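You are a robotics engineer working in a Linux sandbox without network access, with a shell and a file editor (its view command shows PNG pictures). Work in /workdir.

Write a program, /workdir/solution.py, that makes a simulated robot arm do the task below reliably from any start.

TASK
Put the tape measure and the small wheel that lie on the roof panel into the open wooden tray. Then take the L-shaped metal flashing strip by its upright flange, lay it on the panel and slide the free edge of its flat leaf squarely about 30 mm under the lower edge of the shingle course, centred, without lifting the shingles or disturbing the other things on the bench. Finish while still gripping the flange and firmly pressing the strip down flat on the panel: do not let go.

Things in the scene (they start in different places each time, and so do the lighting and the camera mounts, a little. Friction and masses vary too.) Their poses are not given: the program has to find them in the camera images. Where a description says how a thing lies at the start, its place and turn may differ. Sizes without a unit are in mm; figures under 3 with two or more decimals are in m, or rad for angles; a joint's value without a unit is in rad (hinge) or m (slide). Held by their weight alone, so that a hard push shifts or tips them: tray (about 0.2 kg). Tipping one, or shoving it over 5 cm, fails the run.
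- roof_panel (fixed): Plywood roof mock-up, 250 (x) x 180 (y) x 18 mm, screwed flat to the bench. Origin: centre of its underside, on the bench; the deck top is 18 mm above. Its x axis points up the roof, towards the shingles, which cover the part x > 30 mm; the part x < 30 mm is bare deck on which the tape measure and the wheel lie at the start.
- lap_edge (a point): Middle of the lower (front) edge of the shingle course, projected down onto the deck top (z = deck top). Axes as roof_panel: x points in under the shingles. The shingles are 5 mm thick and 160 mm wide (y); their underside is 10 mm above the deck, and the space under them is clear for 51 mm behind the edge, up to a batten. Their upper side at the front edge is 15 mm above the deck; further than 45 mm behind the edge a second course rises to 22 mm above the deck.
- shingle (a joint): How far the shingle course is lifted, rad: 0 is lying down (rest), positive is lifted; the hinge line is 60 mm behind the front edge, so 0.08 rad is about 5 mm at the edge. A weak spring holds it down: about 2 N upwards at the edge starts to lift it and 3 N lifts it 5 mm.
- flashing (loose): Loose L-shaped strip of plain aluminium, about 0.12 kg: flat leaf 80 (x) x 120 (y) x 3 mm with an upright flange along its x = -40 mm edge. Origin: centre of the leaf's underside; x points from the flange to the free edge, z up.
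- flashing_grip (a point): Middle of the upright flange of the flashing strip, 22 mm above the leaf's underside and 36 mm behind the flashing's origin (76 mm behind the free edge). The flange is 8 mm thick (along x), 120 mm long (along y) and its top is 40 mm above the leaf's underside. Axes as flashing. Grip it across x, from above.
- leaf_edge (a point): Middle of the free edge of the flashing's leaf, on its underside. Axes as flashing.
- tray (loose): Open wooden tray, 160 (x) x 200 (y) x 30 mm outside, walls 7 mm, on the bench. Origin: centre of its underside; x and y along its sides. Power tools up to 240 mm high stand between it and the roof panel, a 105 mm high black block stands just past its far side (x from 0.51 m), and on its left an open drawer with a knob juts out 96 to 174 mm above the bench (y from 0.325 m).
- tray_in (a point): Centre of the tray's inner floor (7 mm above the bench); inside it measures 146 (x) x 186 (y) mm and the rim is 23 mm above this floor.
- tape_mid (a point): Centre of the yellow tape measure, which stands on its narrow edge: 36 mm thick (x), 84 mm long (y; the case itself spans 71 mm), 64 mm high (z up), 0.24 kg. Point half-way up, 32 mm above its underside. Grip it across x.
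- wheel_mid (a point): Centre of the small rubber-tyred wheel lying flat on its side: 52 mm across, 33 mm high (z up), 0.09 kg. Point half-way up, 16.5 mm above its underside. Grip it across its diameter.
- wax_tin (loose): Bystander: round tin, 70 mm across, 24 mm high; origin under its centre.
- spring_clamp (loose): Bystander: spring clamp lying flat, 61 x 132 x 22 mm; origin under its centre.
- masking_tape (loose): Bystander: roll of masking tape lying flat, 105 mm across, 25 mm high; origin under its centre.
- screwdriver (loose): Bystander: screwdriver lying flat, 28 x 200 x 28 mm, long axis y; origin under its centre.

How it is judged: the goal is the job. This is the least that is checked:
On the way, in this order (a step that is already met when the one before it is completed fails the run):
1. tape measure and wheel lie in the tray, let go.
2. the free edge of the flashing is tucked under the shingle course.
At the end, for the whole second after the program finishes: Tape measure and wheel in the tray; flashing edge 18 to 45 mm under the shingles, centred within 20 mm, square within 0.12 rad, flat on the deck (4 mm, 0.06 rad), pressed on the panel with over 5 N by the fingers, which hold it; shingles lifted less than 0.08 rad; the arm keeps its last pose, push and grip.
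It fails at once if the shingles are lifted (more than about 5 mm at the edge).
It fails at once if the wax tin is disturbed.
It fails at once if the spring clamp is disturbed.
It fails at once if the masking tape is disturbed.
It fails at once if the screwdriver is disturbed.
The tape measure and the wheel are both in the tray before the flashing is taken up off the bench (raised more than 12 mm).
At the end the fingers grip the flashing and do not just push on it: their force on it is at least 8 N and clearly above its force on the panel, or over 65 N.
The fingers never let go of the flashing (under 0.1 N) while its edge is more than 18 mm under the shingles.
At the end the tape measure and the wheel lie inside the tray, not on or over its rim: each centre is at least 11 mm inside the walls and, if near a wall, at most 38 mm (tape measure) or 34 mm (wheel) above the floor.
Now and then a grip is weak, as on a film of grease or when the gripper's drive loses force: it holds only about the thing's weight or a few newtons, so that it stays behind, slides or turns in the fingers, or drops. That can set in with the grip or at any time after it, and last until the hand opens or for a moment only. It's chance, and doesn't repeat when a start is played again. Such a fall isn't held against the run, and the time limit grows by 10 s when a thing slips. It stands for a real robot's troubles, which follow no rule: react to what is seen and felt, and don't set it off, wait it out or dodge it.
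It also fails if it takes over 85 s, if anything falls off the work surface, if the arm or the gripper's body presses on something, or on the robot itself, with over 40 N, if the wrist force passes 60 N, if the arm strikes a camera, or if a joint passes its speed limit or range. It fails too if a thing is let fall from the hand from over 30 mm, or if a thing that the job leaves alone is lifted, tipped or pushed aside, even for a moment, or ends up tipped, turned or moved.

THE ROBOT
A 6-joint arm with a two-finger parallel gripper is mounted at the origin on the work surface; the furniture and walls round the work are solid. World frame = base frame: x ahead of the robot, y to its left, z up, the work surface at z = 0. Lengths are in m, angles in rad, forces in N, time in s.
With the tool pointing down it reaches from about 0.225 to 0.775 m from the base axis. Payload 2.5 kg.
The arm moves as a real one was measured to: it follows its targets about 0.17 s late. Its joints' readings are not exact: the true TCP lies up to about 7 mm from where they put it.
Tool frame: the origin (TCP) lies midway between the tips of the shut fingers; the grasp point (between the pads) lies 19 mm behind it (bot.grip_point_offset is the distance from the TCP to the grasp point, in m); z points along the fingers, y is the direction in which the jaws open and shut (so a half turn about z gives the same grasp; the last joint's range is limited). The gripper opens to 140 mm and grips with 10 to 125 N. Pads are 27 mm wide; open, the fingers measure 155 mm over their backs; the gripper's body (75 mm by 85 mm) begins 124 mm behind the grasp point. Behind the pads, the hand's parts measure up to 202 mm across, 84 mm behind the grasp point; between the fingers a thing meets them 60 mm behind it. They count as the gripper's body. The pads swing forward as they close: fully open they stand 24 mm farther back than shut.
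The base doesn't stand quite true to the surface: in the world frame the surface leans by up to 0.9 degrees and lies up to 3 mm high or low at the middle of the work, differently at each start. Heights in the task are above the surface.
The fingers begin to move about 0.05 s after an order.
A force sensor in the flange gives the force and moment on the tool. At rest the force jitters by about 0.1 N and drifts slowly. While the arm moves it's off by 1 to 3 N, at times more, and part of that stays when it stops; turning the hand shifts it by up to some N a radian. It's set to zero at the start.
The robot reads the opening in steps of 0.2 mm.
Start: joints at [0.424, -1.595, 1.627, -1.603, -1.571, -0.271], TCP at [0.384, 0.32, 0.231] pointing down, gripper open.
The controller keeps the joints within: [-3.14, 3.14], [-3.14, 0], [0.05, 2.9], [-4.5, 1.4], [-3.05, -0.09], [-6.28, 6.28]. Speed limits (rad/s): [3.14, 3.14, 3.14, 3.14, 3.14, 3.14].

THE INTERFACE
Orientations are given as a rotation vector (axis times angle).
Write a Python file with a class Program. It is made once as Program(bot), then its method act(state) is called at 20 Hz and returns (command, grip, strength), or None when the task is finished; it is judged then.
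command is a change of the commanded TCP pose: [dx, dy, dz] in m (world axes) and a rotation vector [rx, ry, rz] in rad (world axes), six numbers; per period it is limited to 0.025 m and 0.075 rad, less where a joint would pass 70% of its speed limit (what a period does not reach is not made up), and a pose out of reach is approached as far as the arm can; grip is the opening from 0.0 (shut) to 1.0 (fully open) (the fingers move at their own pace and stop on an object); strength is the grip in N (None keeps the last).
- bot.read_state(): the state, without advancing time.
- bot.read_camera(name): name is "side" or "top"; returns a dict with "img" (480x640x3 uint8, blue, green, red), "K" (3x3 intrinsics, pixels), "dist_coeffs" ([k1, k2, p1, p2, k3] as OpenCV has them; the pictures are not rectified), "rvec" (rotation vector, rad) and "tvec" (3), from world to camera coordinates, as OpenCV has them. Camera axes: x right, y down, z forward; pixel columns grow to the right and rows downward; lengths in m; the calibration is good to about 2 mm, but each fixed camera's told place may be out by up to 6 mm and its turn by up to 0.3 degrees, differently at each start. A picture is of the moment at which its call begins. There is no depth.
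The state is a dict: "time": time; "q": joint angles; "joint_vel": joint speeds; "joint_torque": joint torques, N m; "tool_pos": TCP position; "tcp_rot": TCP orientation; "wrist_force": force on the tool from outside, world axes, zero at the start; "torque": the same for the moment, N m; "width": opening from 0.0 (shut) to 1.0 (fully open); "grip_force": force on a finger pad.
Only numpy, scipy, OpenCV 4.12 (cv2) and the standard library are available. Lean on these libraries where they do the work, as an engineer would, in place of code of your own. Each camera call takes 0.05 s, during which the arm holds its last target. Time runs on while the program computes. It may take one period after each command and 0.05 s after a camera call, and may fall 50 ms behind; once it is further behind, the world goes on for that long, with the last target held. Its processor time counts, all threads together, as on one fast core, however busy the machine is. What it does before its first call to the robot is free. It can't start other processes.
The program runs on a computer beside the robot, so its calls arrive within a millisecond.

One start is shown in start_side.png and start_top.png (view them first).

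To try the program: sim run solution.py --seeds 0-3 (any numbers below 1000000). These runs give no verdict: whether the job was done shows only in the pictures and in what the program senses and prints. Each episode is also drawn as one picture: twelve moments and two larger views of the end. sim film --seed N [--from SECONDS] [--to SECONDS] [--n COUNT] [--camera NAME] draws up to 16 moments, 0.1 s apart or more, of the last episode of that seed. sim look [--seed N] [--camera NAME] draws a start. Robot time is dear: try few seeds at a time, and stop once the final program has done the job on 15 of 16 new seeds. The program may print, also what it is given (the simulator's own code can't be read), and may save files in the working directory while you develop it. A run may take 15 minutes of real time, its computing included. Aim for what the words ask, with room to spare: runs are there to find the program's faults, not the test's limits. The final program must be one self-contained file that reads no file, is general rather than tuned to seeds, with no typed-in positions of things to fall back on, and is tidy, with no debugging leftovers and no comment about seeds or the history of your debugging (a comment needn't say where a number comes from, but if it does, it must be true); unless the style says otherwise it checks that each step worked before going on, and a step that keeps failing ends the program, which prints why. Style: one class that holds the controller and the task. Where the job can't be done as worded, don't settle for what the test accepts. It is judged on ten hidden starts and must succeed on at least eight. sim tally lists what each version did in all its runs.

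View /workdir/start_side.png

View /workdir/start_top.png

```bash
cd /workdir; ls -la; sim --help; nproc; python3 -c "import numpy, scipy, cv2; print(numpy.__version__, scipy.__version__, cv2.__version__)"
```

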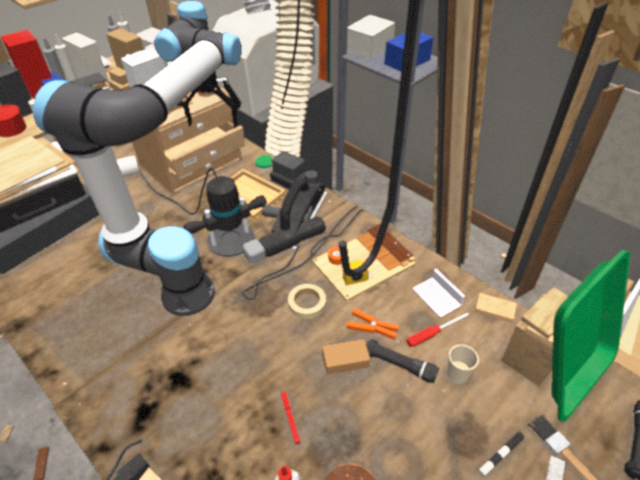

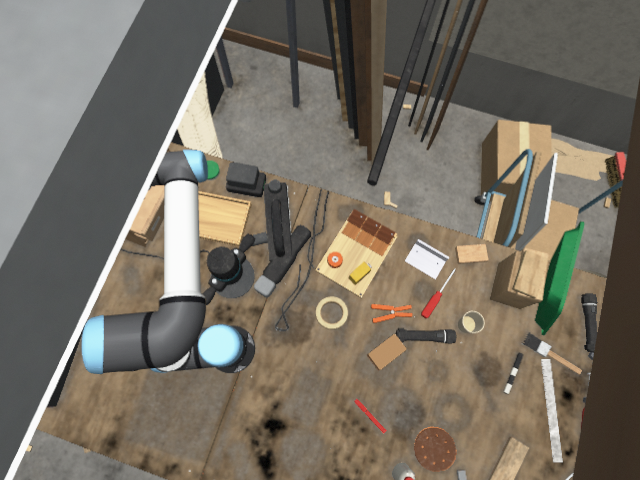

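```text
total 920
drwxr-xr-x  3 agent agent   4096 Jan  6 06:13 .
drwxr-xr-x 23 root  root    4096 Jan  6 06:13 ..
drwxr-xr-x  2 agent agent   4096 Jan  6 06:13 pics
-rw-r--r--  1 agent agent 511039 Jan  1  1970 start_side.png
-rw-r--r--  1 agent agent 416507 Jan  1  1970 start_top.png
usage: sim [-h] {run,look,film,tally} ...

positional arguments:
  {run,look,film,tally}

options:
  -h, --help            show this help message and exit
4
2.3.5 1.16.1 4.12.0
```

```bash
cd /workdir; sim run --help; sim look --help; sim film --help; sim tally; ls pics
cat > probe.py <<'E'
import numpy as np, pickle, time, os
class Program:
    def __init__(s,bot):
        s.bot=bot
        print([a for a in dir(bot) if not a.startswith('_')], bot.grip_point_offset)
    def act(s,st):
        d={n:s.bot.read_camera(n) for n in('side','top')}
        print(st)
        for n in d: print(n,{k:v for k,v in d[n].items() if k!='img'})
        os.makedirs('data',exist_ok=True)
        pickle.dump((st,d),open('data/p_%d.pkl'%time.time_ns(),'wb'))
        return None
E
sim run probe.py --seeds 0-1; ls data pics
```

```text
usage: sim run [-h] [--seeds SEEDS] [--film] program

positional arguments:
  program

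options:
  -h, --help     show this help message and exit
  --seeds SEEDS
  --film
usage: sim look [-h] [--seed SEED] [--camera CAMERA]

options:
  -h, --help       show this help message and exit
  --seed SEED
  --camera CAMERA
usage: sim film [-h] [--seed SEED] [--from START] [--to STOP] [--n N]
                [--camera CAMERA]

options:
  -h, --help       show this help message and exit
  --seed SEED
  --from START
  --to STOP
  --n N
  --camera CAMERA
no runs yet
seed 0: ran (1.4 s)
  peaks (forces smoothed over 0.04 s; joint_speed as a share of its limit): {'wrist_N': 0.02, 'joint_speed': 0.0}
  printed:
    ['MotionError', 'grip_point_offset', 'read_camera', 'read_state'] 0.0188
    {'time': 0.0, 'q': array([ 0.423696, -1.5945  ,  1.627212, -1.6035  , -1.5708  , -0.27132 ]), 'joint_vel': array([ 7.92354103e-04, -6.11720340e-04, -2.08350592e-03, -2.00391900e-04,
           -1.49343802e-03,  6.02020834e-05]), 'joint_torque': array([-1.14638168e-01, -2.28691012e+01, -2.36684094e+01, -2.63325203e+00,
           -1.48498292e-02,  8.64201533e-03]), 'tool_pos': array([0.38402779, 0.32019836, 0.23119296]), 'tcp_rot': array([ 2.95379770e+00,  1.06988623e+00, -1.26025700e-05]), 'wrist_force': array([0., 0., 0.]), 'torque': array([-5.09248747e-05, -7.16529256e-04,  4.33435999e-04]), 'grip_force': 0.0, 'width': 1.0003499999999999}
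    side {'K': array([[515.60485369,   0.        , 316.93000448],
           [  0.        , 515.60485369, 236.3721028 ],
           [  0.        ,   0.        ,   1.        ]]), 'dist_coeffs': array([0.02398357, 0.        , 0.        , 0.        , 0.        ]), 'rvec': array([ 2.18707498, -0.95669241,  0.36487292]), 'tvec': array([-0.38242366,  0.16938595,  1.49083109])}
    top {'K': array([[479.82941783,   0.        , 312.63638154],
           [  0.        , 479.82941783, 244.90349946],
           [  0.        ,   0.        ,   1.        ]]), 'dist_coeffs': array([-0.01116884,  0.        ,  0.        ,  0.        ,  0.        ]), 'rvec': array([ 2.3247056 , -1.75038432,  0.23244547]), 'tvec': array([-0.24455274,  0.3561928 ,  1.53566286])}
seed 1: ran (1.4 s)
  peaks (forces smoothed over 0.04 s; joint_speed as a share of its limit): {'wrist_N': 0.02, 'joint_speed': 0.0}
  printed:
    ['MotionError', 'grip_point_offset', 'read_camera', 'read_state'] 0.0188
    {'time': 0.0, 'q': array([ 0.423708, -1.5945  ,  1.6272  , -1.603512, -1.5708  , -0.271296]), 'joint_vel': array([-0.00044337,  0.00030028, -0.00211847,  0.00035837,  0.00166119,
            0.00163049]), 'joint_torque': array([-2.77480696e-01, -2.22607105e+01, -2.36979682e+01, -2.65842641e+00,
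            1.55539100e-02,  2.01459450e-02]), 'tool_pos': array([0.38403161, 0.32020642, 0.23120006]), 'tcp_rot': array([2.95380584e+00, 1.06986912e+00, 2.49872134e-05]), 'wrist_force': array([0., 0., 0.]), 'torque': array([0.00830498, 0.00553634, 0.00312941]), 'grip_force': 0.0, 'width': 1.0003499999999999}
    side {'K': array([[515.60485369,   0.        , 316.93000448],
           [  0.        , 515.60485369, 236.3721028 ],
           [  0.        ,   0.        ,   1.        ]]), 'dist_coeffs': array([0.02398357, 0.        , 0.        , 0.        , 0.        ]), 'rvec': array([ 2.23268576, -0.95823095,  0.35361821]), 'tvec': array([-0.39430847,  0.15112885,  1.50089   ])}
    top {'K': array([[479.82941783,   0.        , 312.63638154],
           [  0.        , 479.82941783, 244.90349946],
           [  0.        ,   0.        ,   1.        ]]), 'dist_coeffs': array([-0.01116884,  0.        ,  0.        ,  0.        ,  0.        ]), 'rvec': array([ 2.32392187, -1.80037907,  0.20255748]), 'tvec': array([-0.24127698,  0.32734676,  1.5404025 ])}
2 run
data:
p_1799216037613845770.pkl
p_1799216037685370733.pkl

pics:
```

```bash
cd /workdir; ls pics . ; sim look --seed 2; ls pics; cat > v.py <<'E'
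import pickle,glob,cv2,numpy as np
from scipy.spatial.transform import Rotation as R
def ortho(c,z,x0,x1,y0,y1,res):
    xs=np.arange(x1,x0,-res); ys=np.arange(y1,y0,-res)
    X,Y=np.meshgrid(xs,ys,indexing='ij')
    P=np.stack([X,Y,0*X+z],-1).reshape(-1,3)
    uv=cv2.projectPoints(P,c['rvec'],c['tvec'],c['K'],c['dist_coeffs'])[0].reshape(*X.shape,2).astype(np.float32)
    return cv2.remap(c['img'],uv[...,0],uv[...,1],cv2.INTER_CUBIC)
if __name__=='__main__':
  for i,f in enumerate(sorted(glob.glob('data/p_*'))):
    st,d=pickle.load(open(f,'rb'))
    for n,c in d.items(): print(n,-R.from_rotvec(c['rvec']).inv().apply(c['tvec']))
    cv2.imwrite(f'o{i}.png',np.vstack([ortho(d[n],0.0,0.1,0.8,-0.8,0.5,0.001) for n in d]))
E
python3 v.py
```

View /workdir/o0.png

View /workdir/o1.png

```text
.:
data
pics
probe.py
start_side.png
start_top.png

pics:
picture: /workdir/pics/look_1.png
look_1.png
side [-0.3652429  -0.92342507  1.20202897]
top [ 0.02100019 -0.26157389  1.57141606]
side [-0.39739795 -0.93915464  1.16515244]
top [ 0.0021441 -0.2653088  1.5730691]
```

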